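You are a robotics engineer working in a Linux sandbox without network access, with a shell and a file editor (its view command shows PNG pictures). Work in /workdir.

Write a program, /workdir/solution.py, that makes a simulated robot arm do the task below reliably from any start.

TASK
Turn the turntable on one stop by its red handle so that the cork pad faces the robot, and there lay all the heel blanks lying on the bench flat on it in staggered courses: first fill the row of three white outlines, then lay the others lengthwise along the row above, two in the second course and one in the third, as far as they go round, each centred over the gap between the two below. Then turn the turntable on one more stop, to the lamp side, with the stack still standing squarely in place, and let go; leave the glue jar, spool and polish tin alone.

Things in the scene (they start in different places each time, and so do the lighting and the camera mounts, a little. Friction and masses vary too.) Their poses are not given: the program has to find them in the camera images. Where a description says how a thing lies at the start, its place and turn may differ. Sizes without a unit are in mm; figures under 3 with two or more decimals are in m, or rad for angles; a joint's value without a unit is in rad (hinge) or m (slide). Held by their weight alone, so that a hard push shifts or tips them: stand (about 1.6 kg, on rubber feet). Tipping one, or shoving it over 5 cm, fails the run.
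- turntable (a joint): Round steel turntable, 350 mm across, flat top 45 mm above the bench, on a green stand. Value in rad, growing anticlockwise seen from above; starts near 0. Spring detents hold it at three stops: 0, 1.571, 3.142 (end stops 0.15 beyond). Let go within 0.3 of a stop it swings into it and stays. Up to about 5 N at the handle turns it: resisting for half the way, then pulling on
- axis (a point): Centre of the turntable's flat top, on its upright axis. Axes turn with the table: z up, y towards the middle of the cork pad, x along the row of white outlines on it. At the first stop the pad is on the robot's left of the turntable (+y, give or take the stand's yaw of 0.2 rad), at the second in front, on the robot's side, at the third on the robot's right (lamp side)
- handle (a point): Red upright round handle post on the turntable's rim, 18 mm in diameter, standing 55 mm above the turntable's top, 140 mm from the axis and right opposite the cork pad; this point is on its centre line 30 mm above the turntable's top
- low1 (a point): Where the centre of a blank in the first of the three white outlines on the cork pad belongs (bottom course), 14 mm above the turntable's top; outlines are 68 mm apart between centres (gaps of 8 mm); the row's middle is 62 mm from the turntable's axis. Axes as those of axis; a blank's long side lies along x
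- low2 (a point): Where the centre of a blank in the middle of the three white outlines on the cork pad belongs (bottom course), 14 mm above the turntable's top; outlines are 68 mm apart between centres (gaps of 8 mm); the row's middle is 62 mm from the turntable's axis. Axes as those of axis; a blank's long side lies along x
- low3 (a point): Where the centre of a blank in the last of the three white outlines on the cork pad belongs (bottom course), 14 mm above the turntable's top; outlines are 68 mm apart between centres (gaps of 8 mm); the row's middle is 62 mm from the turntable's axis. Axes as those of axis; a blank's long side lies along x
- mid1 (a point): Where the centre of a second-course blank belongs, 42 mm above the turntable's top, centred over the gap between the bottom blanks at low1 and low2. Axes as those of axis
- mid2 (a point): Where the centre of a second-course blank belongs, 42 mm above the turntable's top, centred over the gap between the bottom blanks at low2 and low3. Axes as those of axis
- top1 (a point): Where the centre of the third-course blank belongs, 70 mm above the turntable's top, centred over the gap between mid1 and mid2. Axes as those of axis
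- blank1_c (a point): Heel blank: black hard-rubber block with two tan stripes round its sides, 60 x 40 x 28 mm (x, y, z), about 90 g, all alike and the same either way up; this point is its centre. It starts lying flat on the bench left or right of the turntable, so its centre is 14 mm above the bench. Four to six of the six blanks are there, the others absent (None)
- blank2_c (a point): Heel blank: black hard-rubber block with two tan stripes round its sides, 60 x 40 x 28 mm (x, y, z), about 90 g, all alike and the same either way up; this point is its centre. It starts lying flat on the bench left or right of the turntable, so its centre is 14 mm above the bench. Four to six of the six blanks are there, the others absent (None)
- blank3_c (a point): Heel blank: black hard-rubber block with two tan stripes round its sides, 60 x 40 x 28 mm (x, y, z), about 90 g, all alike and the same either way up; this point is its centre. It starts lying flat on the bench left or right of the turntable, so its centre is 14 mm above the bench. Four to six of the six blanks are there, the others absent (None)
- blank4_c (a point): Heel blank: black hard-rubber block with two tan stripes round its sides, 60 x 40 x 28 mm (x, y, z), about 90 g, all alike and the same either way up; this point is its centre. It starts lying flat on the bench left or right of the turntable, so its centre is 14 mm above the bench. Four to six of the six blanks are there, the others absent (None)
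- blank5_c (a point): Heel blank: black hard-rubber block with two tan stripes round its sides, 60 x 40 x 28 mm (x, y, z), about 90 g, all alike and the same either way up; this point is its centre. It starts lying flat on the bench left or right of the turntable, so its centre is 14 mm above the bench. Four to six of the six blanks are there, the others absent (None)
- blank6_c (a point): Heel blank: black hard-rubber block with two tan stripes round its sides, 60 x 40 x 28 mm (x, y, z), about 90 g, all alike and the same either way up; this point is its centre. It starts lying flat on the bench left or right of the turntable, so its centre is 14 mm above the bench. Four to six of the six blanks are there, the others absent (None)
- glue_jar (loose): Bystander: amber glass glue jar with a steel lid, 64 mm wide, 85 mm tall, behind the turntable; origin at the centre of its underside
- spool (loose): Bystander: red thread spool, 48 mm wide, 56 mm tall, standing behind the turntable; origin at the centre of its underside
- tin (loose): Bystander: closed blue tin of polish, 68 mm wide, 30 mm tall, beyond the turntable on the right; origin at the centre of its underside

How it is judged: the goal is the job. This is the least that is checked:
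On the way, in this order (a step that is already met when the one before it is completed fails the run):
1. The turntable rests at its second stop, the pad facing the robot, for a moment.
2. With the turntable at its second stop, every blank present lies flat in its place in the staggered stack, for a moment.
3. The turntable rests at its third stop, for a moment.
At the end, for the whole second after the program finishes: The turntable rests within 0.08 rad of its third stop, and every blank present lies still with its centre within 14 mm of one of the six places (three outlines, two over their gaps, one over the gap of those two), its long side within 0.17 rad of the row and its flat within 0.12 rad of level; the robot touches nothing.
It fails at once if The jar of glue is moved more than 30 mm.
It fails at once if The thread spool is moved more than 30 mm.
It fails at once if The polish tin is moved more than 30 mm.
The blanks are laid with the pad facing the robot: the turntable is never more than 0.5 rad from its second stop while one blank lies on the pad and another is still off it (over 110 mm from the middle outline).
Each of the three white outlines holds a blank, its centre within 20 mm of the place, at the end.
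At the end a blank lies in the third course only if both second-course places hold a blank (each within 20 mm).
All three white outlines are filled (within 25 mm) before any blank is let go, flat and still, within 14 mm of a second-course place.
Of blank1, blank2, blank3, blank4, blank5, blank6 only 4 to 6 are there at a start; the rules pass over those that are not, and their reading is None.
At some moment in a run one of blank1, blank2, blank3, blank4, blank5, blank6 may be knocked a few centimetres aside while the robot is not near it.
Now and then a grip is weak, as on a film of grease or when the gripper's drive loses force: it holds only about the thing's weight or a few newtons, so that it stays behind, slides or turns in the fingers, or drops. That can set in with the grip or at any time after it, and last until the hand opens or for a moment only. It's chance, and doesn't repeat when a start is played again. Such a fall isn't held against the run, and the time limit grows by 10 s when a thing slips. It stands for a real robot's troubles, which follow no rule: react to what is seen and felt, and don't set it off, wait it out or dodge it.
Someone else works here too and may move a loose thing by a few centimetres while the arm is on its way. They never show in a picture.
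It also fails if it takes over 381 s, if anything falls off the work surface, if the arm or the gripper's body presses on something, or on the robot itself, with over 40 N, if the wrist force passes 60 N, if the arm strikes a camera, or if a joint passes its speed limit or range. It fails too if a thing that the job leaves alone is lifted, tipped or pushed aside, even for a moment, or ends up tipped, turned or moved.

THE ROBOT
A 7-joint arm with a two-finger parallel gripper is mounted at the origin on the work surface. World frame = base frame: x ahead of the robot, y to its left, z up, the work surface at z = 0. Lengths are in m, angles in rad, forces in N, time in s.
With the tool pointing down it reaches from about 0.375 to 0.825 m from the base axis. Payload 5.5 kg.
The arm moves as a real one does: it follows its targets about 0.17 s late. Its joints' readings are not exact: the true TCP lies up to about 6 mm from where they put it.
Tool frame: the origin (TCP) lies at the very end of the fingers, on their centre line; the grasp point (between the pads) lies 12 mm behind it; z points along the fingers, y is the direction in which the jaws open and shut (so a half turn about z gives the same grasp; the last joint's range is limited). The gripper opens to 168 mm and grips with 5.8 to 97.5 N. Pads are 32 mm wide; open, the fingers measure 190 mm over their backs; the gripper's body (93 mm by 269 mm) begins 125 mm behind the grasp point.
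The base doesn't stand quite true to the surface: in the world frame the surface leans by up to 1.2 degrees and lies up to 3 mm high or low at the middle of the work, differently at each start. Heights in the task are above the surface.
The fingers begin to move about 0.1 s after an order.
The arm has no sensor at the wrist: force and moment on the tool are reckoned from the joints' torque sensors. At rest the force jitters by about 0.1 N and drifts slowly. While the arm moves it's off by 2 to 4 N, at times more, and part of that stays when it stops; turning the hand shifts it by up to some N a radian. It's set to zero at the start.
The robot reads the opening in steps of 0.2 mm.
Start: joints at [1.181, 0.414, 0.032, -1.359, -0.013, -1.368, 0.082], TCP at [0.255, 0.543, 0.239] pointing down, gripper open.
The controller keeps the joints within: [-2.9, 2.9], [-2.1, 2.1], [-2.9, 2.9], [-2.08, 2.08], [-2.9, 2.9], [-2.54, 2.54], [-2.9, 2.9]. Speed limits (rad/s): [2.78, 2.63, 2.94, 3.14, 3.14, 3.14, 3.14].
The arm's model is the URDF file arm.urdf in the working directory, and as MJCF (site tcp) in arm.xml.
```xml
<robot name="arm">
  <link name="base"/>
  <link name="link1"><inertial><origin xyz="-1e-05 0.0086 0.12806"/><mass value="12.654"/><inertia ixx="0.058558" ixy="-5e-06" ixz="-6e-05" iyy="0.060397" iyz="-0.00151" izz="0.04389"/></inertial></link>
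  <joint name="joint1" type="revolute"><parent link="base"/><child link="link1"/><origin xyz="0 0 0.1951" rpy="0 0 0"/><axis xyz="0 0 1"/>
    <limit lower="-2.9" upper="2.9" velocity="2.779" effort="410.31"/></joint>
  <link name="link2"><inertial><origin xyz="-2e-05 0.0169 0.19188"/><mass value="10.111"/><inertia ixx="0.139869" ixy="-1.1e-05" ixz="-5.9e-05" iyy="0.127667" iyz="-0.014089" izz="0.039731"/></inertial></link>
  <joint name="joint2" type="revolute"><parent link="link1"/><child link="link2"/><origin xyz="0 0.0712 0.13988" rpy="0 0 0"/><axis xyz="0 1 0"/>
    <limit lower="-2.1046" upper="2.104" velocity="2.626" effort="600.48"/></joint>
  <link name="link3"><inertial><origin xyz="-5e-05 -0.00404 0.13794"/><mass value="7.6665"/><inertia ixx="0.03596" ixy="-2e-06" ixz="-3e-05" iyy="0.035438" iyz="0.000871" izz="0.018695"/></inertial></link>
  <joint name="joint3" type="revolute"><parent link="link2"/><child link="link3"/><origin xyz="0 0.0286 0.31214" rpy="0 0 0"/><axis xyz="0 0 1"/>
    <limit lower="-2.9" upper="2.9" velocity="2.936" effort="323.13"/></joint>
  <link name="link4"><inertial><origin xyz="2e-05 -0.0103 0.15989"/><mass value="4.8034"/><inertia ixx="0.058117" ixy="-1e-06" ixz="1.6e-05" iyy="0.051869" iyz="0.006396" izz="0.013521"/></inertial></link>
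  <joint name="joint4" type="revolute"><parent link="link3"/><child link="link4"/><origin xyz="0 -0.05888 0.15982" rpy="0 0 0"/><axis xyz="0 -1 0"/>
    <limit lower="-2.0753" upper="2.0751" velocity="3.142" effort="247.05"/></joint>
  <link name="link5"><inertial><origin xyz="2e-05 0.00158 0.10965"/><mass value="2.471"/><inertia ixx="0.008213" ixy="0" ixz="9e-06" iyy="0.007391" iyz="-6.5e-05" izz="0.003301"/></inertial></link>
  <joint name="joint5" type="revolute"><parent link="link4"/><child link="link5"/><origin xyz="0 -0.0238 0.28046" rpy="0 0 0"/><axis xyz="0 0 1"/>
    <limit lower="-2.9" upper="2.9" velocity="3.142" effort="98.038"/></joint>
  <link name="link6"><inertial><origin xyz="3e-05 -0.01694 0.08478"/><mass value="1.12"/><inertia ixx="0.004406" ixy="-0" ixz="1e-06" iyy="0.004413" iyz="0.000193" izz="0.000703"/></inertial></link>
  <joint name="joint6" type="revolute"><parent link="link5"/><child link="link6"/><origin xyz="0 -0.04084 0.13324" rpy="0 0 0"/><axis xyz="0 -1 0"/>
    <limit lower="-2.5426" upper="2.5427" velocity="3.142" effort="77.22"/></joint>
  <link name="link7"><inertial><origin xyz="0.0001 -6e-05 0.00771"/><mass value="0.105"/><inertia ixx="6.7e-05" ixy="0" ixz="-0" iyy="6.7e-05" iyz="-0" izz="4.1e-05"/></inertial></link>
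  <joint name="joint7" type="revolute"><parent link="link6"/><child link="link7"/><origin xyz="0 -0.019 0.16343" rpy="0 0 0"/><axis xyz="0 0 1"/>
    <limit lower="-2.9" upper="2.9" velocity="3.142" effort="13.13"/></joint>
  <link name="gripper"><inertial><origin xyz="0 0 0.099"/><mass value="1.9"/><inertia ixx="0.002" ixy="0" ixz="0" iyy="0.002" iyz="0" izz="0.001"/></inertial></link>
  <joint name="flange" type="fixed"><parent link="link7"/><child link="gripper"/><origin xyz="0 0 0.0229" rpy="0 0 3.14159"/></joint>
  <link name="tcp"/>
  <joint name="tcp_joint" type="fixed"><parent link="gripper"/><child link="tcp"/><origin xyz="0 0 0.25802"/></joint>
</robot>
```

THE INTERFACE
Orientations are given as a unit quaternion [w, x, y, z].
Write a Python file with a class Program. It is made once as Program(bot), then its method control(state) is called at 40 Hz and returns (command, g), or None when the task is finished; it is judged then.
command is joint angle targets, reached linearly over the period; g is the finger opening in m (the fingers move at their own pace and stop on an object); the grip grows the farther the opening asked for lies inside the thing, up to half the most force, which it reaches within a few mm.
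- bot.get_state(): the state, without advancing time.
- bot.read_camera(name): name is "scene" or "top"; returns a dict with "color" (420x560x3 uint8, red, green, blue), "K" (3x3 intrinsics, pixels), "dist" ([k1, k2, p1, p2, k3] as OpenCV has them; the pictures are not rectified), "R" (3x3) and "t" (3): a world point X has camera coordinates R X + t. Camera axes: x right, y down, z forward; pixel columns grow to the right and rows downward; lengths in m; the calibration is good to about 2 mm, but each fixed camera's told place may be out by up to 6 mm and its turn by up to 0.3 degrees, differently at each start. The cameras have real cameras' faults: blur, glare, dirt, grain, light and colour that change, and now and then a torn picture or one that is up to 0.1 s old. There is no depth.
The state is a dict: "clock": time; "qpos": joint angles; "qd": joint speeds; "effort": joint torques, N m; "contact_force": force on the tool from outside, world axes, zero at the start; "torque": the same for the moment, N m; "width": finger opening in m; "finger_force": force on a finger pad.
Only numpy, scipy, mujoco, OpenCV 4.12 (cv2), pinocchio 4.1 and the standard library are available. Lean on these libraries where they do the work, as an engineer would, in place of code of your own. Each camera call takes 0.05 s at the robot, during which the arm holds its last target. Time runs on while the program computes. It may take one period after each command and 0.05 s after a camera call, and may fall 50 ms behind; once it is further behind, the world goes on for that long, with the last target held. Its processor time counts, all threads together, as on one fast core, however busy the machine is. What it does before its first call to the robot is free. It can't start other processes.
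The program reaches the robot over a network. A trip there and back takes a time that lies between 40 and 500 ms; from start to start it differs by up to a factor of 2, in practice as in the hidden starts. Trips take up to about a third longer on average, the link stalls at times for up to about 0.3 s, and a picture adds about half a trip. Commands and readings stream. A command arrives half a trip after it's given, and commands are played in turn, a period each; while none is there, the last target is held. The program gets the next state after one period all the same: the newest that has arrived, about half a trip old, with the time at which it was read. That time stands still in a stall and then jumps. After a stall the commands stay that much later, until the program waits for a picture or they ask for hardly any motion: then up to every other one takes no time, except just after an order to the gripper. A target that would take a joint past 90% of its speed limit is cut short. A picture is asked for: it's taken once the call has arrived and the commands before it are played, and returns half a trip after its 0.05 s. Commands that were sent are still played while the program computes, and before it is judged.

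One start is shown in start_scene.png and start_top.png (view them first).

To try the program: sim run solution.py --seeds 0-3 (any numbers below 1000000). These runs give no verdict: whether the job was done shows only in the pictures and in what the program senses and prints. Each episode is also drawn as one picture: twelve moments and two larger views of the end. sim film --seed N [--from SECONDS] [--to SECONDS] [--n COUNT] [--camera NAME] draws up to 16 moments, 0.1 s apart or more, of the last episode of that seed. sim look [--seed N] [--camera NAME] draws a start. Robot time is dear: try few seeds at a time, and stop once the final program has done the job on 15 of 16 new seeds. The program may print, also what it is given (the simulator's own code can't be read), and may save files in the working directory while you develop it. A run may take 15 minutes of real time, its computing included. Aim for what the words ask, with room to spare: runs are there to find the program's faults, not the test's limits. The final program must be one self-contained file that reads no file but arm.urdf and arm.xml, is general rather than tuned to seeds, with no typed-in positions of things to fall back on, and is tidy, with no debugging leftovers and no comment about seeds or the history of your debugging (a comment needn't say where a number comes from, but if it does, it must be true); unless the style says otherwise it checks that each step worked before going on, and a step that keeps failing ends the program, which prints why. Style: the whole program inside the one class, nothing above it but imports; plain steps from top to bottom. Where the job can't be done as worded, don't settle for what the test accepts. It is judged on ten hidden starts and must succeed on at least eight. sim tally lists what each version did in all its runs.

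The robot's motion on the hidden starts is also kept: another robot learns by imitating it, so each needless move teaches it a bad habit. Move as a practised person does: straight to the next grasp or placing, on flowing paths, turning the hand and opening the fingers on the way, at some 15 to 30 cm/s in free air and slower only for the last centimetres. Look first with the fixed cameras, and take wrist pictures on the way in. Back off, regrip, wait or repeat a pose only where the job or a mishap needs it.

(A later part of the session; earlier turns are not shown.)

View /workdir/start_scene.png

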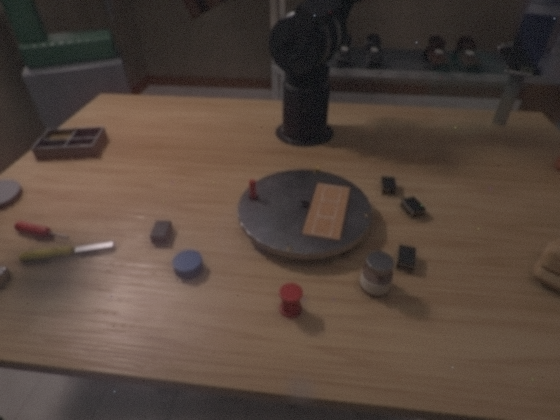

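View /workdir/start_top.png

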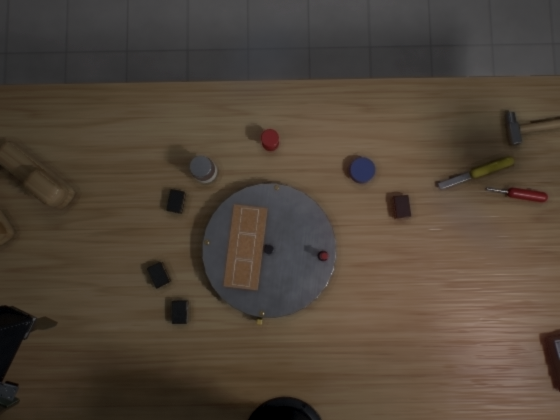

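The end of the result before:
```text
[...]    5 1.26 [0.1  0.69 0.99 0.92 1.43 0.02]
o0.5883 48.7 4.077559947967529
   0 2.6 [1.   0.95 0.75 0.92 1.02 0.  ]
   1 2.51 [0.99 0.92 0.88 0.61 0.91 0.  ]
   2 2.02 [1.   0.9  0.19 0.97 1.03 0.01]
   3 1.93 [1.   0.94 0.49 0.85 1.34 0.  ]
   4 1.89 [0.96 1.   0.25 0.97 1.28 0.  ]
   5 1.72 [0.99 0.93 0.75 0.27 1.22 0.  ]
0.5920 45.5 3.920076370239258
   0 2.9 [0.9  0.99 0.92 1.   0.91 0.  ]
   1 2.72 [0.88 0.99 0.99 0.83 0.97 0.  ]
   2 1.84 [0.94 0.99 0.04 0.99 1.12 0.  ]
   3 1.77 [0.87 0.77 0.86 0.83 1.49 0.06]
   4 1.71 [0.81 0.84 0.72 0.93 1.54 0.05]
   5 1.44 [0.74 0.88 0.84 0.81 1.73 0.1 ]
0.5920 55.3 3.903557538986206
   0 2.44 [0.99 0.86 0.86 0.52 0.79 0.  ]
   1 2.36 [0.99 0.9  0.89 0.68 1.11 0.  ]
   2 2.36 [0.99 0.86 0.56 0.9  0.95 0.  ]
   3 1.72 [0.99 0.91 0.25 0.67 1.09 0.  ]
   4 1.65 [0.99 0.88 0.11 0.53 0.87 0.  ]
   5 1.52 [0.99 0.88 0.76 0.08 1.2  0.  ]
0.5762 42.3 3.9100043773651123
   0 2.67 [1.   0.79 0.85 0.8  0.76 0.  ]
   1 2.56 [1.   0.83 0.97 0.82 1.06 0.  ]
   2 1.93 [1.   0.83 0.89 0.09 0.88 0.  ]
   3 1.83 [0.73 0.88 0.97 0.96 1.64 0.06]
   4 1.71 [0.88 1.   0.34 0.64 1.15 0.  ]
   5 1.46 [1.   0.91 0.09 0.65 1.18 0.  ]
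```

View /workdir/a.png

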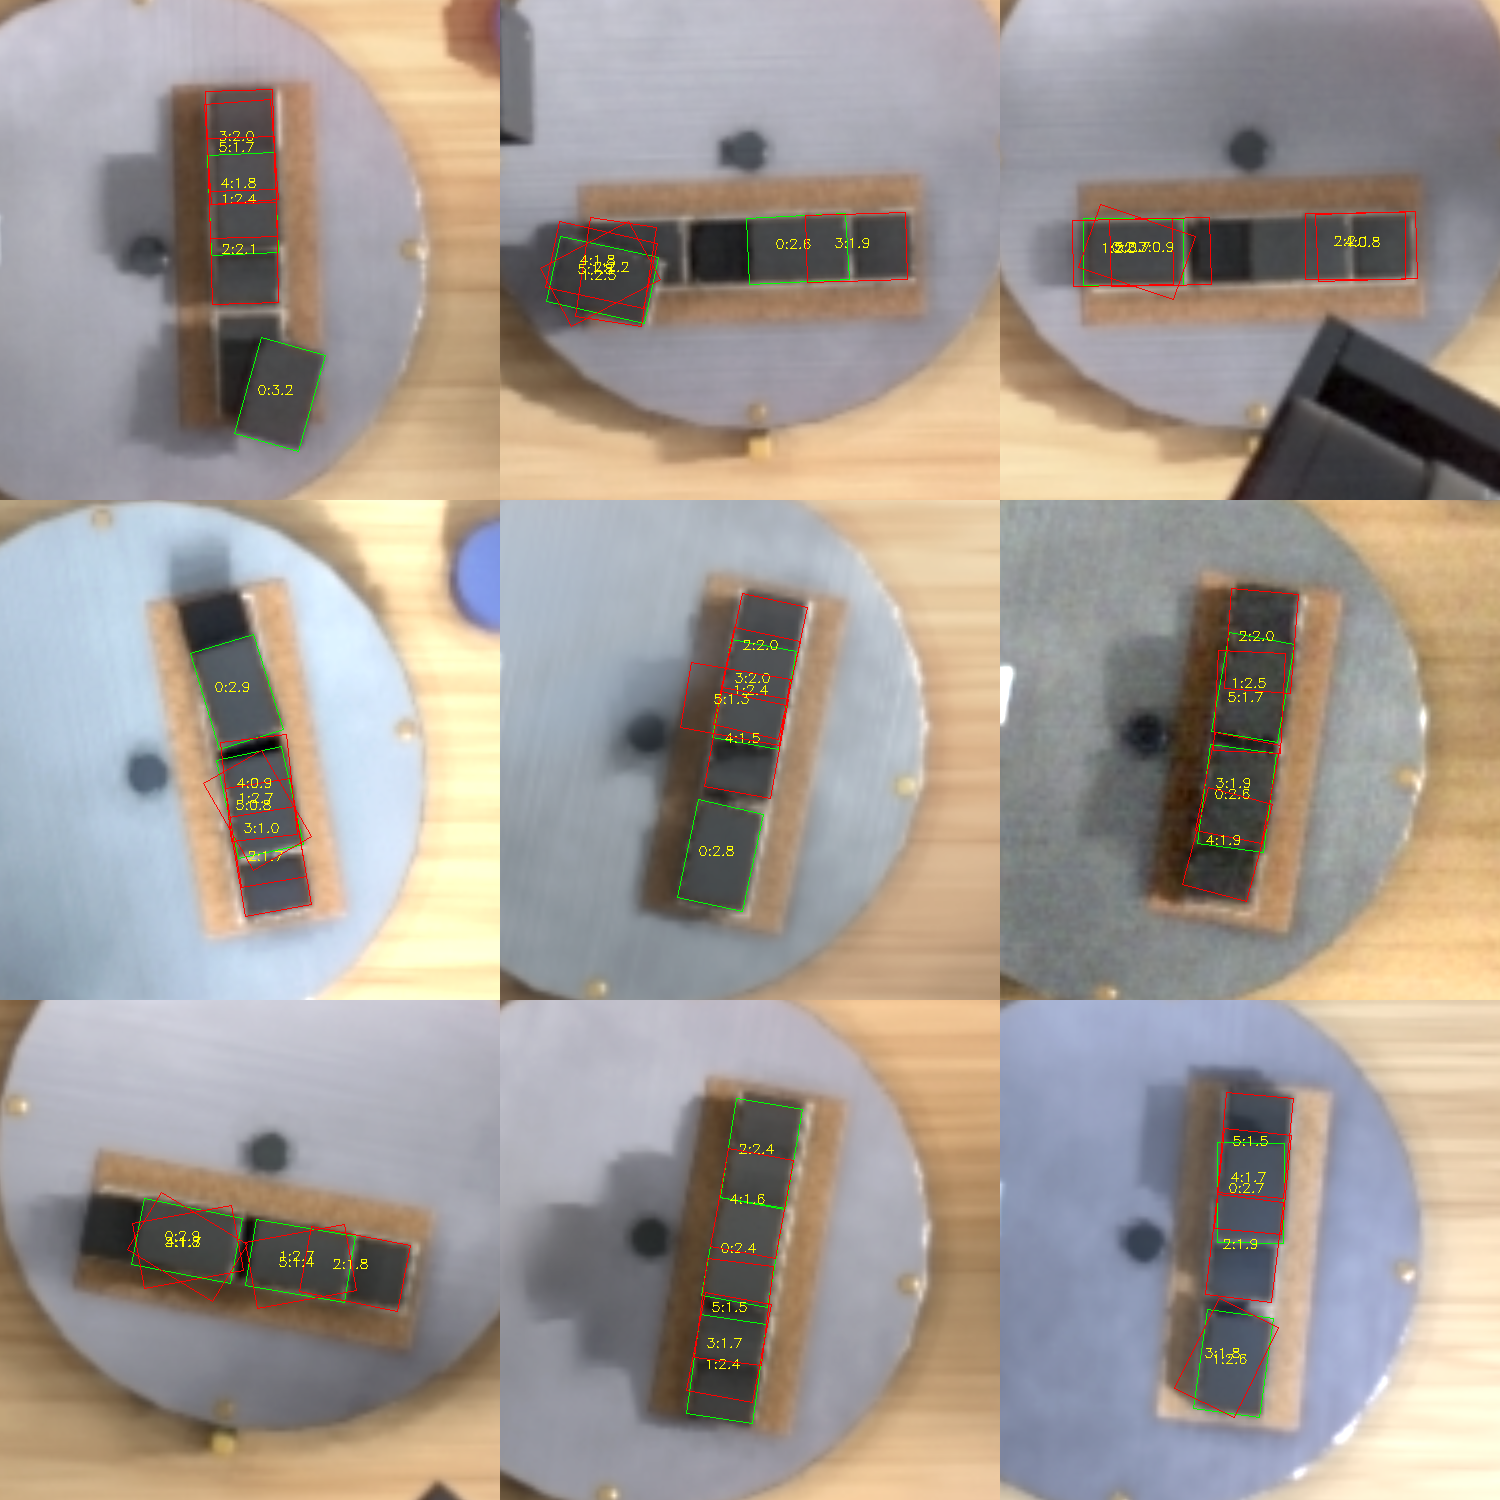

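```bash
cd /workdir && wc -l solution.py && sed -n 1,560p solution.py
```

```bash
cd /workdir && sed -n '561,$p' solution.py
```

```bash
cd /workdir && cat t11.py mk.py ed.py ld.py rp.py zm.py l1.py; ls; ls data | head -80; sim tally
```

```text
1067 solution.py
import itertools
from types import SimpleNamespace

import cv2
import mujoco
import numpy as np
from numpy.lib.stride_tricks import sliding_window_view
from scipy.ndimage import convolve1d
from scipy.optimize import least_squares


class Program:
    """Turns the pad to the robot, stacks the heel blanks on it and turns it on to the lamp side.

    All places are in the bench frame: the world frame levelled to the bench, as the top camera sees it.
    A thing's pose is (x, y, yaw). The hand's pose is (x, y, z, yaw), pointing down, with the width of
    its pads along yaw and its jaws across it. The steps are generators that yield one command a period.
    """

    PERIOD = 0.025
    BLANK = np.array([0.060, 0.040, 0.028])
    TABLE_RADIUS, TABLE_TOP = 0.175, 0.045
    HANDLE_ARM, HANDLE_TOP = 0.140, 0.100
    ROW, STUD_ARM = 0.062, 0.164
    FOOT_RADIUS = 0.107
    PAD, OUTLINES = (0.214, 0.090), (0.200, 0.044)
    PLACES = [(-0.068, 0), (0.068, 0), (0.0, 0), (-0.034, 1), (0.034, 1), (0.0, 2)]  # along the row, course
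    BETWEEN = {2: (0, 1), 3: (0, 2), 4: (2, 1), 5: (3, 4)}  # the two blanks that a place is centred on
    FINGER_WIDTH, FINGER_THICKNESS, FINGER_BOW = 0.032, 0.011, 0.007
    TIP_HEIGHT = 0.010  # of the fingertips above the underside of a held blank
    SQUEEZE = 0.0003  # about 11 N: a blank slides in the fingers before it can be pressed down hard
    RELEASE_PLAY = 0.006
    FAST, RISE, SINK, SET, SLOW = 0.28, 0.20, 0.13, 0.09, 0.04

    def __init__(self, bot):
        cv2.setNumThreads(1)
        self.bot = bot
        self.model = mujoco.MjModel.from_xml_path("arm.xml")
        self.data = mujoco.MjData(self.model)
        self.bench_turn, self.bench_origin, self.scene_fix = np.eye(3), np.zeros(3), np.zeros(6)
        # The errors between hand and eye: seven joint offsets, the top camera's shift and its turn.
        self.hand_eye = np.zeros(13)
        self.hand_eye_doubt = np.diag(np.repeat([0.0025, 0.003, 0.0025], [7, 3, 3]) ** 2)
        self.stack_doubted = False
        self.blanks, self.bystanders, self.views = [], [], {}
        self.count, self.mishaps = len(self.PLACES), 0
        self.steps = self.job()

    def control(self, state):
        self.state = state
        try:
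            return next(self.steps, None)
        except RuntimeError as why:
            print("Stopped:", why)
            return None

    def note(self, *words):
        print(f"{self.state['clock']:.1f} s:", *words)

    # ------------------------------------------------------------------ the job

    def job(self):
        self.first_look()
        for _ in range(3):
            yield from self.turn_table(1)
            yield from self.build_stack()
            while not (yield from self.turn_table(2)):
                yield from self.build_stack()
            yield from self.move([(self.pose + [0, 0, 0.07, 0], self.RISE)])
            self.survey()
            if abs(self.table[2] - self.stops[2]) > 0.06:
                raise RuntimeError("the turntable does not rest at its third stop")
            if self.stack_done():
                self.note(f"done, {self.count} blanks stacked and turned to the lamp side")
                return
            self.note("the stack is out of place after the turn, turning back")
        raise RuntimeError("the stack does not stay in place")

    def first_look(self):
        """Finds the bench's lean, the turntable, the bystanders and the blanks."""
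        self.q, self.opening = np.array(self.state["qpos"]), self.state["width"]
        for _ in range(4):
            shots = {name: self.bot.read_camera(name) for name in ("top", "scene")}
            top, scene = (self.view(*item) for item in shots.items())
            if self.level_bench(top, scene, self.find_table(top)):
                break
        else:
            raise RuntimeError("the two cameras do not agree on the bench")
        top, scene = (self.view(*item) for item in shots.items())
        self.pose = self.tool_pose(self.q)
        self.table = self.find_table(top)
        self.stops = self.table[2] + np.arange(3) * np.pi / 2
        self.learn_from_base(top)
        self.find_bystanders(top)
        self.track_blanks(top)
        self.remember(scene)
        self.survey()
        self.count = len(self.blanks)
        self.note(f"{self.count} blanks found", self.table, self.bench_turn[2])
        if not 4 <= self.count <= 6:
            raise RuntimeError(f"{self.count} blanks seen, where there should be four to six")

    def turn_table(self, stop):
        """Leads the handle round to a stop. Declines to go on to the last one with a faulty stack.

        The jaws close round the post without squeezing it, so it can slide along the pads and the stand
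        takes no side load. The turntable's angle then shows where the hand truly is.
        """
        for _ in range(3):
            yield from self.travel(self.at_handle(self.table[2]), 0.060, self.SINK)
            yield from self.set_fingers(0.019, 0.35)
            self.survey(learn=stop == 1)
            if stop == 2 and not self.stack_done():
                yield from self.set_fingers(0.045, 0.15)
                return False
            angles = np.linspace(self.table[2], self.stops[stop], 25)[1:]
            yield from self.move([(self.at_handle(angle), 0.15) for angle in angles])
            yield from self.hold(0.2)
            self.table_moved(np.r_[self.table[:2], self.stops[stop]])
            self.survey(learn=stop == 1)
            yield from self.set_fingers(0.045, 0.15)
            if abs(self.table[2] - self.stops[stop]) < 0.2:
                self.table_moved(np.r_[self.table[:2], self.stops[stop]])
                return True
            self.note("the turntable did not come along")
            yield from self.step_aside(self.ring(0.15, self.TABLE_TOP, self.table[:2]))
            pose = self.find_table(self.look("top"))
            self.table_moved(np.r_[pose[:2], self.stops[1] + self.wrap(pose[2] - self.stops[1], 2 * np.pi)])
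        raise RuntimeError("the turntable does not follow its handle")

    def build_stack(self):
        """Moves one blank at a time until all lie in their places."""
        while not self.stack_done():
            if self.state["clock"] > 340:
                raise RuntimeError("out of time")
            if len(self.blanks) < self.count:
                yield from self.look_round()
                continue
            plan = self.plan_move()
            if plan.blank.base == 0 and plan.blank.patch is None:
                self.forget(plan.blank)
                continue
            self.note('plan', plan.blank.pose, plan.place, plan.turn, plan.shift, plan.play, plan.room)
            if (yield from self.approach(plan)) and (yield from self.pick(plan)):
                yield from self.lay(plan)

    def approach(self, plan):
        """Comes in over a blank and checks from there that neither it nor a neighbour has been moved."""
        blank, pose = plan.blank, plan.blank.pose
        yield from self.travel(self.at_blank(pose, blank.base + 0.065, plan), plan.span + 2 * plan.play)
        near = [other for other in self.blanks if other.base == 0 and self.distance(other.pose, pose) < 0.125]
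        if not near:
            return True
        shifts = self.sightings(near, blank)
        if all(shift is not None and not shift.any() for shift in shifts):
            return True
        for other, shift in zip(near, self.sightings(near, blank)):
            if shift is None:
                self.mishap("a blank is not where it was")
                self.forget(other)
            elif shift.any():
                self.mishap(f"a blank has been moved by {1000 * np.linalg.norm(shift):.0f} mm")
                other.pose = other.pose + shift
        room = self.finger_room(pose, blank.base, plan, plan.play, self.solids(blank))
        return len(self.blanks) == self.count and blank.pose is pose and room > min(0.006, plan.room - 0.001)

    def pick(self, plan):
        """Grips the blank, and looks at the stack while the fingers close."""
        blank = plan.blank
        grasp = self.at_blank(blank.pose, blank.base, plan)
        yield from self.move([(grasp + [0, 0, 0.008, 0], self.SINK), (grasp, self.SLOW)])
        yield from self.set_fingers(plan.span - self.SQUEEZE, 0.05)
        self.survey(gripped=blank)
        for _ in range(40):
            yield from self.hold(self.PERIOD)
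            gripped = self.state["finger_force"] > 0.1 and abs(self.state["width"] - plan.span) < 0.001
            if gripped:
                break
        if not gripped:
            self.mishap("the fingers did not close on a blank")
            self.forget(blank)
        elif self.place_open(plan):
            return True
        yield from self.set_fingers(plan.span + 2 * plan.play, 0.2)
        return False

    def lay(self, plan):
        """Carries the gripped blank to its place, sets it down and lets go."""
        blank, grasp = plan.blank, self.pose
        self.blanks.remove(blank)
        while True:
            pose, base = self.destination(plan)
            pose[2] = self.easy_yaw(pose, pose[2] + plan.turn, blank.pose[2] + plan.turn, grasp[3]) - plan.turn
            goal = self.at_blank(pose, base - 0.0005, plan, grasp[3] + pose[2] - blank.pose[2])
            if not (yield from self.travel(goal, self.opening, self.SET, load=blank)):
                self.mishap("a blank slipped from the fingers")
                return
            early = yield from self.touch_down(goal)
            if early < 0.005 or plan.place not in self.BETWEEN:
                break
            self.mishap(f"a blank touched down {1000 * early:.0f} mm early, putting it on the bench to take it afresh")
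            plan.place = None
        yield from self.set_fingers(plan.span + 2 * self.RELEASE_PLAY, self.PERIOD)
        laid = self.Blank(pose, base)
        laid.seen = False
        if plan.place in (0, 1) and early < 0.005 and blank.base == 0 and 2 not in self.stacked():
            laid.moved_by = (blank.pose, grasp, goal)
        self.blanks.append(laid)
        self.survey(gripped=laid)

    def touch_down(self, goal):
        """Waits for the hand to arrive. Gives the height above goal at which the blank first met something."""
        for _ in range(30):
            self.feel()
            if self.felt[-1][2] < goal[2] + 0.002:
                break
            yield from self.hold(self.PERIOD)
        felt = np.array([row for row in self.felt if self.distance(row, goal) < 0.02])
        heights, push = felt[:, 2] - goal[2], felt[:, 3] - np.median(felt[:, 3])
        self.note('touch', heights[push > 6].max(initial=0.0), push.max(), push[heights > .005].max())
        return heights[push > 6].max(initial=0.0)

    def feel(self):
        self.felt.append(np.r_[self.tool_pose(self.state["qpos"])[:3], self.state["contact_force"][2]])

    def look_round(self):
        """Takes the arm out of the top camera's way and looks for the blanks it has lost track of."""
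        for radius in (0.06, 0.15, 0.25):
            yield from self.step_aside(self.ring(radius, 0.03, self.last_seen))
            self.survey()
            if len(self.blanks) < self.count and radius > 0.1:
                self.survey(partly_hidden=True)
            if len(self.blanks) >= self.count:
                return
        raise RuntimeError("a blank cannot be found lying flat")

    def mishap(self, what):
        self.note(what)
        self.mishaps += 1
        if self.mishaps > 12:
            raise RuntimeError("the blanks keep going astray")

    # ------------------------------------------------------------------ what to move where

    class Blank:
        def __init__(self, pose, base):
            self.pose, self.base = pose, base
            self.seen, self.doubted = True, False
            self.patch = None  # how it looks to the scene camera
            self.moved_by = None  # where it lay, and the hand's poses at gripping and letting go

    def forget(self, blank):
        if blank in self.blanks:
            self.blanks.remove(blank)
        self.last_seen = blank.pose[:2]

    def place_pose(self, place):
        along, course = self.PLACES[place]
        centre = self.carry(self.table, [[along, self.ROW, 0]])[0]
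        return np.r_[centre[:2], self.table[2]], self.TABLE_TOP + course * self.BLANK[2]

    def stacked(self):
        """The blanks that lie squarely in their places, on blanks that do, by place."""
        filled = {}
        for place, (_, course) in enumerate(self.PLACES):
            pose, base = self.place_pose(place)
            if course == 0 or all(below in filled for below in self.BETWEEN[place]):
                for blank in self.blanks:
                    if (abs(blank.base - base) < 0.005 and self.distance(blank.pose, pose) < 0.010
                            and abs(self.wrap(blank.pose[2] - pose[2])) < 0.115):
                        filled[place] = blank
        return filled

    def due(self):
        """The empty places of the lowest course that is not full."""
        filled = self.stacked()
        empty = [place for place in range(len(self.PLACES)) if place not in filled]
        return [place for place in empty if self.PLACES[place][1] == self.PLACES[empty[0]][1]]

    def loose(self):
        stacked = self.stacked().values()
        return [blank for blank in self.blanks if blank not in stacked]

    def stack_done(self):
        return len(self.stacked()) >= self.count

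    def plan_move(self):
        """Chooses a blank, a grip and a place.

        A grip by the ends fits only at a place with no neighbour, so those places go first to the blanks
        that leave no room for a grip by the sides. A blank that fits nowhere is put down in the open.
        """
        places = self.due()
        plans = []
        for blank in self.loose():
            if self.covered(blank):
                continue
            by_sides, by_ends = self.best_grip(blank, 0.0), self.best_grip(blank, np.pi / 2)
            for grip, place in itertools.product((by_sides, by_ends), [None] + places * (blank.base <= self.TABLE_TOP)):
                plan = SimpleNamespace(**vars(grip), blank=blank, place=place)
                if plan.room < 0.002 or not self.place_open(plan):
                    continue
                plan.cost = self.distance(self.pose, blank.pose) + 60 * max(0, 0.009 - plan.room) + 10 * abs(plan.shift)
                plan.cost -= 3 * (blank.base > 0)
                if place is None:
                    plan.cost += 2 if grip is by_ends or blank.base > 0 else 5
                else:
                    plan.cost += self.distance(blank.pose, self.place_pose(place)[0]) + 0.5 * (place == 2)
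                    if grip is by_ends:
                        plan.cost += -1 if by_sides.room < 0.007 <= by_ends.room else 0.1
                plans.append(plan)
        if not plans:
            raise RuntimeError("no blank leaves room for the fingers")
        return min(plans, key=lambda plan: plan.cost)

    def best_grip(self, blank, turn):
        """The opening, and the shift along the pads, that leave the fingers most room at a blank."""
        span, grips = self.BLANK[0 if turn else 1], []
        solids = self.solids(blank)
        for shift, play in itertools.product((0, -0.008, 0.008, -0.016, 0.016), (0.013, 0.010, 0.007, 0.005)):
            grip = SimpleNamespace(turn=turn, span=span, shift=shift, play=play)
            grip.room = min(play, self.finger_room(blank.pose, blank.base, grip, play, solids))
            if grip.room >= 0.010:
                return grip
            grips.append(grip)
        return max(grips, key=lambda grip: grip.room - 0.2 * abs(grip.shift))

    def finger_room(self, pose, base, grip, play, solids):
        along = grip.shift + np.linspace(-0.5, 0.5, 5) * self.FINGER_WIDTH
        across = grip.span / 2 + np.array([0.5, 1]) * (play + self.FINGER_THICKNESS)
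        fingers = self.carry(pose + [0, 0, grip.turn], self.grid(along, np.r_[across, -across], 0).reshape(-1, 3))
        above_tips = solids[:, 6] - base - self.TIP_HEIGHT
        gaps = self.gaps(fingers, solids) - np.interp(above_tips, [0.025, 0.05], [0, self.FINGER_BOW])
        return gaps[:, above_tips > -0.004].min(initial=1.0)

    def place_open(self, plan):
        """Whether the plan's place is due, and clear for both the blank and the fingers."""
        if plan.place is None:
            return True
        if plan.place not in self.due():
            return False
        pose, base = self.place_pose(plan.place)
        solids = self.solids(plan.blank)
        return (self.blank_room(pose, base, solids) > 0.001 and
                min(self.finger_room(pose + [0, 0, half], base, plan, self.RELEASE_PLAY, solids) for half in (0, np.pi)) > 0.001)

    def blank_room(self, pose, base, solids):
        return self.gaps(self.carry(pose, self.sides(self.BLANK, 0, reach=1)), solids[solids[:, 6] > base + 0.015]).min(initial=1.0)

    def destination(self, plan):
        if plan.place is not None:
            pose, base = self.place_pose(plan.place)
            along, filled = self.PLACES[plan.place][0], self.stacked()
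            row = np.array([np.cos(pose[2]), np.sin(pose[2]), 0])
            if plan.place in self.BETWEEN and all(place in filled for place in self.BETWEEN[plan.place]):
                middle = np.mean([filled[place].pose for place in self.BETWEEN[plan.place]], 0) 
                return pose + row * ((middle - pose) @ row), base
            return pose + row * np.sign(along) * 0.001, base
        spots = self.grid(np.arange(0.3, 0.65, 0.02), np.arange(-0.4, 0.41, 0.02), 0).reshape(-1, 3)
        spots = spots[abs(np.hypot(spots[:, 0], spots[:, 1]) - 0.55) < 0.13]
        room = np.minimum(self.gaps(spots, self.solids()).min(1), 0.07)
        spot = spots[np.argmax(room - 0.05 * np.linalg.norm(spots[:, :2] - plan.blank.pose[:2], axis=1))]
        return np.r_[spot[:2], plan.blank.pose[2]], 0.0

    def overlap(self, pose, other):
        """The share of a blank at pose that lies over or under another."""
        face = self.grid(np.linspace(-0.026, 0.026, 7), np.linspace(-0.016, 0.016, 5), 0).reshape(-1, 3)
        return (self.gaps(self.carry(pose, face), np.array([self.blank_solid(other)])) < 0).mean()

    def covered(self, blank):
        return any(other.base > blank.base and self.overlap(blank.pose, other) > 0 for other in self.blanks)

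    def base_under(self, pose):
        """The height of whatever a blank seen at pose must be lying on."""
        tops = [blank.base + self.BLANK[2] for blank in self.blanks
                if sum(self.overlap(pose, other) for other in self.blanks if other.base == blank.base) > 0.45]
        return max(tops + [self.TABLE_TOP if self.distance(pose, self.table) < self.TABLE_RADIUS else 0.0])

    # Solids are upright prisms on rounded rectangles: x, y, yaw, half length, half width, radius, top.

    def blank_solid(self, blank):
        return (*blank.pose, *self.BLANK[:2] / 2, 0, blank.base + self.BLANK[2])

    @staticmethod
    def round_solid(centre, radius, top):
        return (centre[0], centre[1], 0, 0, 0, radius, top)

    def handle(self):
        return self.round_solid(self.carry(self.table, [[0, -self.HANDLE_ARM, 0]])[0], 0.014, self.HANDLE_TOP)

    def hub(self):
        return self.round_solid(self.table, 0.012, self.TABLE_TOP + 0.010)

    def disc(self):
        return self.round_solid(self.table, self.TABLE_RADIUS, self.TABLE_TOP)

    def solids(self, but=None):
        pointer = self.carry(np.r_[self.table[:2], self.stops[0]], [[-0.186, 0, 0]])[0]
        return np.array([self.disc(), self.hub(), self.handle(), self.round_solid(pointer, 0.010, 0.052)] + self.bystanders
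                        + [self.blank_solid(blank) for blank in self.blanks if blank is not but])

    @staticmethod
    def gaps(points, solids):
        """Signed distance, seen from above, of each point from each solid."""
        dx, dy = points[:, :1] - solids[:, 0], points[:, 1:2] - solids[:, 1]
        cos, sin = np.cos(solids[:, 2]), np.sin(solids[:, 2])
        u, v = abs(cos * dx + sin * dy) - solids[:, 3], abs(cos * dy - sin * dx) - solids[:, 4]
        return np.hypot(u.clip(0), v.clip(0)) + np.minimum(np.maximum(u, v), 0) - solids[:, 5]

    # ------------------------------------------------------------------ hand and eye

    def hand_eye_rows(self, place, hand=None):
        """How far in x and y the hand must lead a seen place, per term of the hand-eye error."""
        joints = np.zeros((3, 7))
        if hand is not None:
            self.forward(self.posture(hand))
            mujoco.mj_comPos(self.model, self.data)
            mujoco.mj_jacSite(self.model, self.data, joints, None, 0)
        ray = np.r_[place[:2], self.BLANK[2]] - self.views["top"].eye
        shift = np.c_[np.eye(2), -ray[:2] / ray[2]]
        return np.c_[joints[:2], shift, shift @ np.cross(np.eye(3), ray).T]

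    def lead(self, place, hand, heading):
        """The hand-eye row along a heading, followed by how far the hand did lead the place that way."""
        return np.array([np.cos(heading), np.sin(heading)]) @ np.c_[self.hand_eye_rows(place, hand), hand[:2] - place[:2]]

    def learn(self, lead):
        """One Kalman update of the hand-eye error; a measurement far off the mark is passed over."""
        row, measured = lead[:-1], lead[-1]
        surprise, spread = measured - row @ self.hand_eye, row @ self.hand_eye_doubt @ row + 0.001 ** 2
        self.note('learn', surprise * 1000, np.sqrt(spread) * 1000)
        if surprise ** 2 < 20 * spread:
            gain = self.hand_eye_doubt @ row / spread
            self.hand_eye = self.hand_eye + gain * surprise
            self.hand_eye_doubt = self.hand_eye_doubt - np.outer(gain, row @ self.hand_eye_doubt)

    def learn_from_base(self, top):
        """The robot's round foot stands at the origin, so any offset to the side is the camera's."""
        arc = self.ring(1, 0, count=144)
        arc = arc[self.project(top, self.FOOT_RADIUS * arc - [0.012, 0, 0])[:, 1] < top.shape[0] - 1]
        edge = [(self.FOOT_RADIUS + grow) * arc + [0, 0, 0.01] for grow in (-0.003, 0.003)]
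        if len(arc) >= 20:
            foot, _ = self.search(lambda poses: self.contrast(top, top.rubber, poses, *edge).mean(1),
                                  np.zeros(3), (0.016, 0.016, 0), (9, 9, 1), 5)
            self.learn(np.r_[self.hand_eye_rows(foot)[1], -foot[1]])

    def learn_from_blank(self, blank):
        """The jaws centre a blank between them, but along the pads it keeps the offset it was taken with."""
        origin, grasp, release = blank.moved_by
        self.learn(self.lead(blank.pose, release, release[3] + np.pi / 2))
        self.learn(self.lead(blank.pose, release, release[3]) - self.lead(origin, grasp, grasp[3]))

    def hand_at(self, place, z, yaw):
        hand = np.r_[place[:2], z, yaw]
        return hand + np.r_[self.hand_eye_rows(place, hand) @ self.hand_eye, 0, 0]

    def at_handle(self, angle):
        post = self.carry(np.r_[self.table[:2], angle], [[0, -self.HANDLE_ARM, 0]])[0]
        return self.hand_at(post, self.TABLE_TOP + 0.022, angle - np.pi / 2)

    def at_blank(self, pose, base, grip, yaw=None):
        heading = pose[2] + grip.turn
        place = pose[:2] + grip.shift * np.array([np.cos(heading), np.sin(heading)])
        return self.hand_at(place, base + self.TIP_HEIGHT, self.easy_yaw(pose, heading) if yaw is None else yaw)

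    def easy_yaw(self, place, heading, was=0.0, hand=0.0):
        """Of the headings half a turn apart, the one the wrist reaches with the least turning."""
        headings = self.wrap(heading) + np.pi * np.arange(-2, 3)
        yaws = headings - was + hand
        beyond = abs(yaws - np.arctan2(place[1], place[0])) > 2.1
        return headings[np.argmin(abs(yaws - self.pose[3]) + 100 * beyond)]

    # ------------------------------------------------------------------ motion

    def hold(self, seconds):
        for _ in range(round(seconds / self.PERIOD)):
            yield self.q, self.opening

    def set_fingers(self, opening, seconds):
        self.opening = opening
        yield from self.hold(seconds)

    def travel(self, goal, opening, descent=None, load=None):
        """Goes to goal by the lowest straight way over everything between. False if the load is lost.

        With a descent speed, the way ends straight down at that speed and slower for the last millimetres.
        """
        start, legs = self.pose, []
        if load is not None and start[2] < self.TABLE_TOP:
            # A blank under the turntable's rim is drawn out before it is lifted.
            short = 0.004 - self.blank_room(load.pose, 0, np.array([self.disc()]))
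            if short > 0:
                outward = (load.pose - self.table)[:2] / self.distance(load.pose, self.table)
                start = start + np.r_[short * outward, 0.002, 0]
                legs += [(start, self.SLOW), (start + [0, 0, 0.006, 0], self.SLOW)]
        solids, line = self.solids(), np.linspace(start, goal, 21)
        tops = np.where(self.gaps(line, solids) < 0.06, solids[:, 6], 0).max(1)
        heights = np.maximum(line[:, 2], tops + (0.028 if load is None else 0.028 + self.TIP_HEIGHT))
        heights[0] = max(heights[0], min(start[2] + 0.05, goal[2]) if load is None else start[2] + 0.04)
        for i, j in itertools.combinations(range(len(line)), 2):
            heights[i:j + 1] = np.maximum(heights[i:j + 1], np.linspace(heights[i], heights[j], j - i + 1))
        line[:, 2] = heights
        legs += [(line[0], self.RISE)] + [(point, min(self.FAST, 0.13 + 3 * self.distance(point, goal))) for point in line[1:]]
        legs += [(goal, self.RISE)] if descent is None else [(goal + [0, 0, 0.006, 0], descent), (goal, self.SLOW)]
        return (yield from self.move(legs, opening, loaded=load is not None))

    def step_aside(self, region):
        """Goes to the nearest pose from which the arm hides none of region from either camera."""
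        options = [np.array([reach * np.cos(bearing), reach * np.sin(bearing), 0.15, bearing])
                   for reach in (0.46, 0.54, 0.62) for bearing in np.arange(-1.2, 1.21, 0.15)]
        for pose in sorted(options, key=lambda pose: self.distance(pose, self.pose)):
            pose[3] = self.pose[3].clip(pose[3] - 2, pose[3] + 2)
            hulls = self.arm_hulls(self.posture(pose))
            if all(np.isfinite(self.sample(view, self.veil(view, hulls), region[None])).all() for view in self.views.values()):
                break
        yield from self.travel(pose, self.opening)
        yield from self.hold(0.1)

    def move(self, legs, opening=None, loaded=False):
        """Follows (pose, speed) legs with the corners rounded. Brakes and gives False if the load is lost."""
        corners = np.array([self.pose] + [pose for pose, _ in legs])
        change = np.diff(corners, axis=0)
        seconds = np.maximum(np.linalg.norm(change[:, :3], axis=1) / [speed for _, speed in legs], abs(change[:, 3]) / 1.7)
        times = np.r_[0, np.cumsum(seconds + 1e-6)]
        way = np.r_[0, np.cumsum(np.linalg.norm(change[:, :2], axis=1) + 1e-6)]
        swivels = np.minimum(np.interp(way, way[[0, -1]], [self.q[2], self.swivel(corners[-1])]),
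                             np.r_[self.q[2], self.swivel(corners[1:], 0.35 * corners[1:, 2] + 0.005)])
        ticks = np.arange(-7, times[-1] / self.PERIOD + 9) * self.PERIOD
        path = np.column_stack([np.interp(ticks, times, column) for column in np.c_[corners, swivels].T])
        window = np.hanning(19)[1:-1]
        path = convolve1d(path, window / window.sum(), axis=0, mode="nearest")
        progress, pace, empty, self.felt = 0.0, 1.0, 0, []
        while progress < len(path) - 1 and pace > 0:
            progress += pace
            point = np.array([np.interp(progress, np.arange(len(path)), column) for column in path.T])
            self.pose, self.q = point[:4], self.inverse(point[:4], self.q, point[4])
            if (abs(self.q) > self.model.jnt_range[:, 1] - 0.005).any():
                raise RuntimeError("the arm cannot reach there")
            if opening is not None and progress >= min(22, len(path) - 1):  # once clear of what was let go
                self.opening = opening
            yield self.q, self.opening
            if empty >= 3:
                pace -= 0.125
            elif loaded:
                empty = empty + 1 if self.state["finger_force"] < 0.05 else 0
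                self.feel()
                self.last_seen = self.felt[-1][:2]
        return empty < 3

    @staticmethod
    def swivel(pose, allowance=0.0):
        """Joint 3's angle: swinging the elbow out lets the hand come closer to the base."""
        return np.clip(6.5 * (np.hypot(pose[..., 0], pose[..., 1]) + allowance - 0.495), -1.2, 0)

    def forward(self, q):
        self.data.qpos[:] = q
        mujoco.mj_kinematics(self.model, self.data)
        return self.data.site_xpos[0].copy(), self.data.site_xmat[0].reshape(3, 3).copy()

    def tool_pose(self, q):
```

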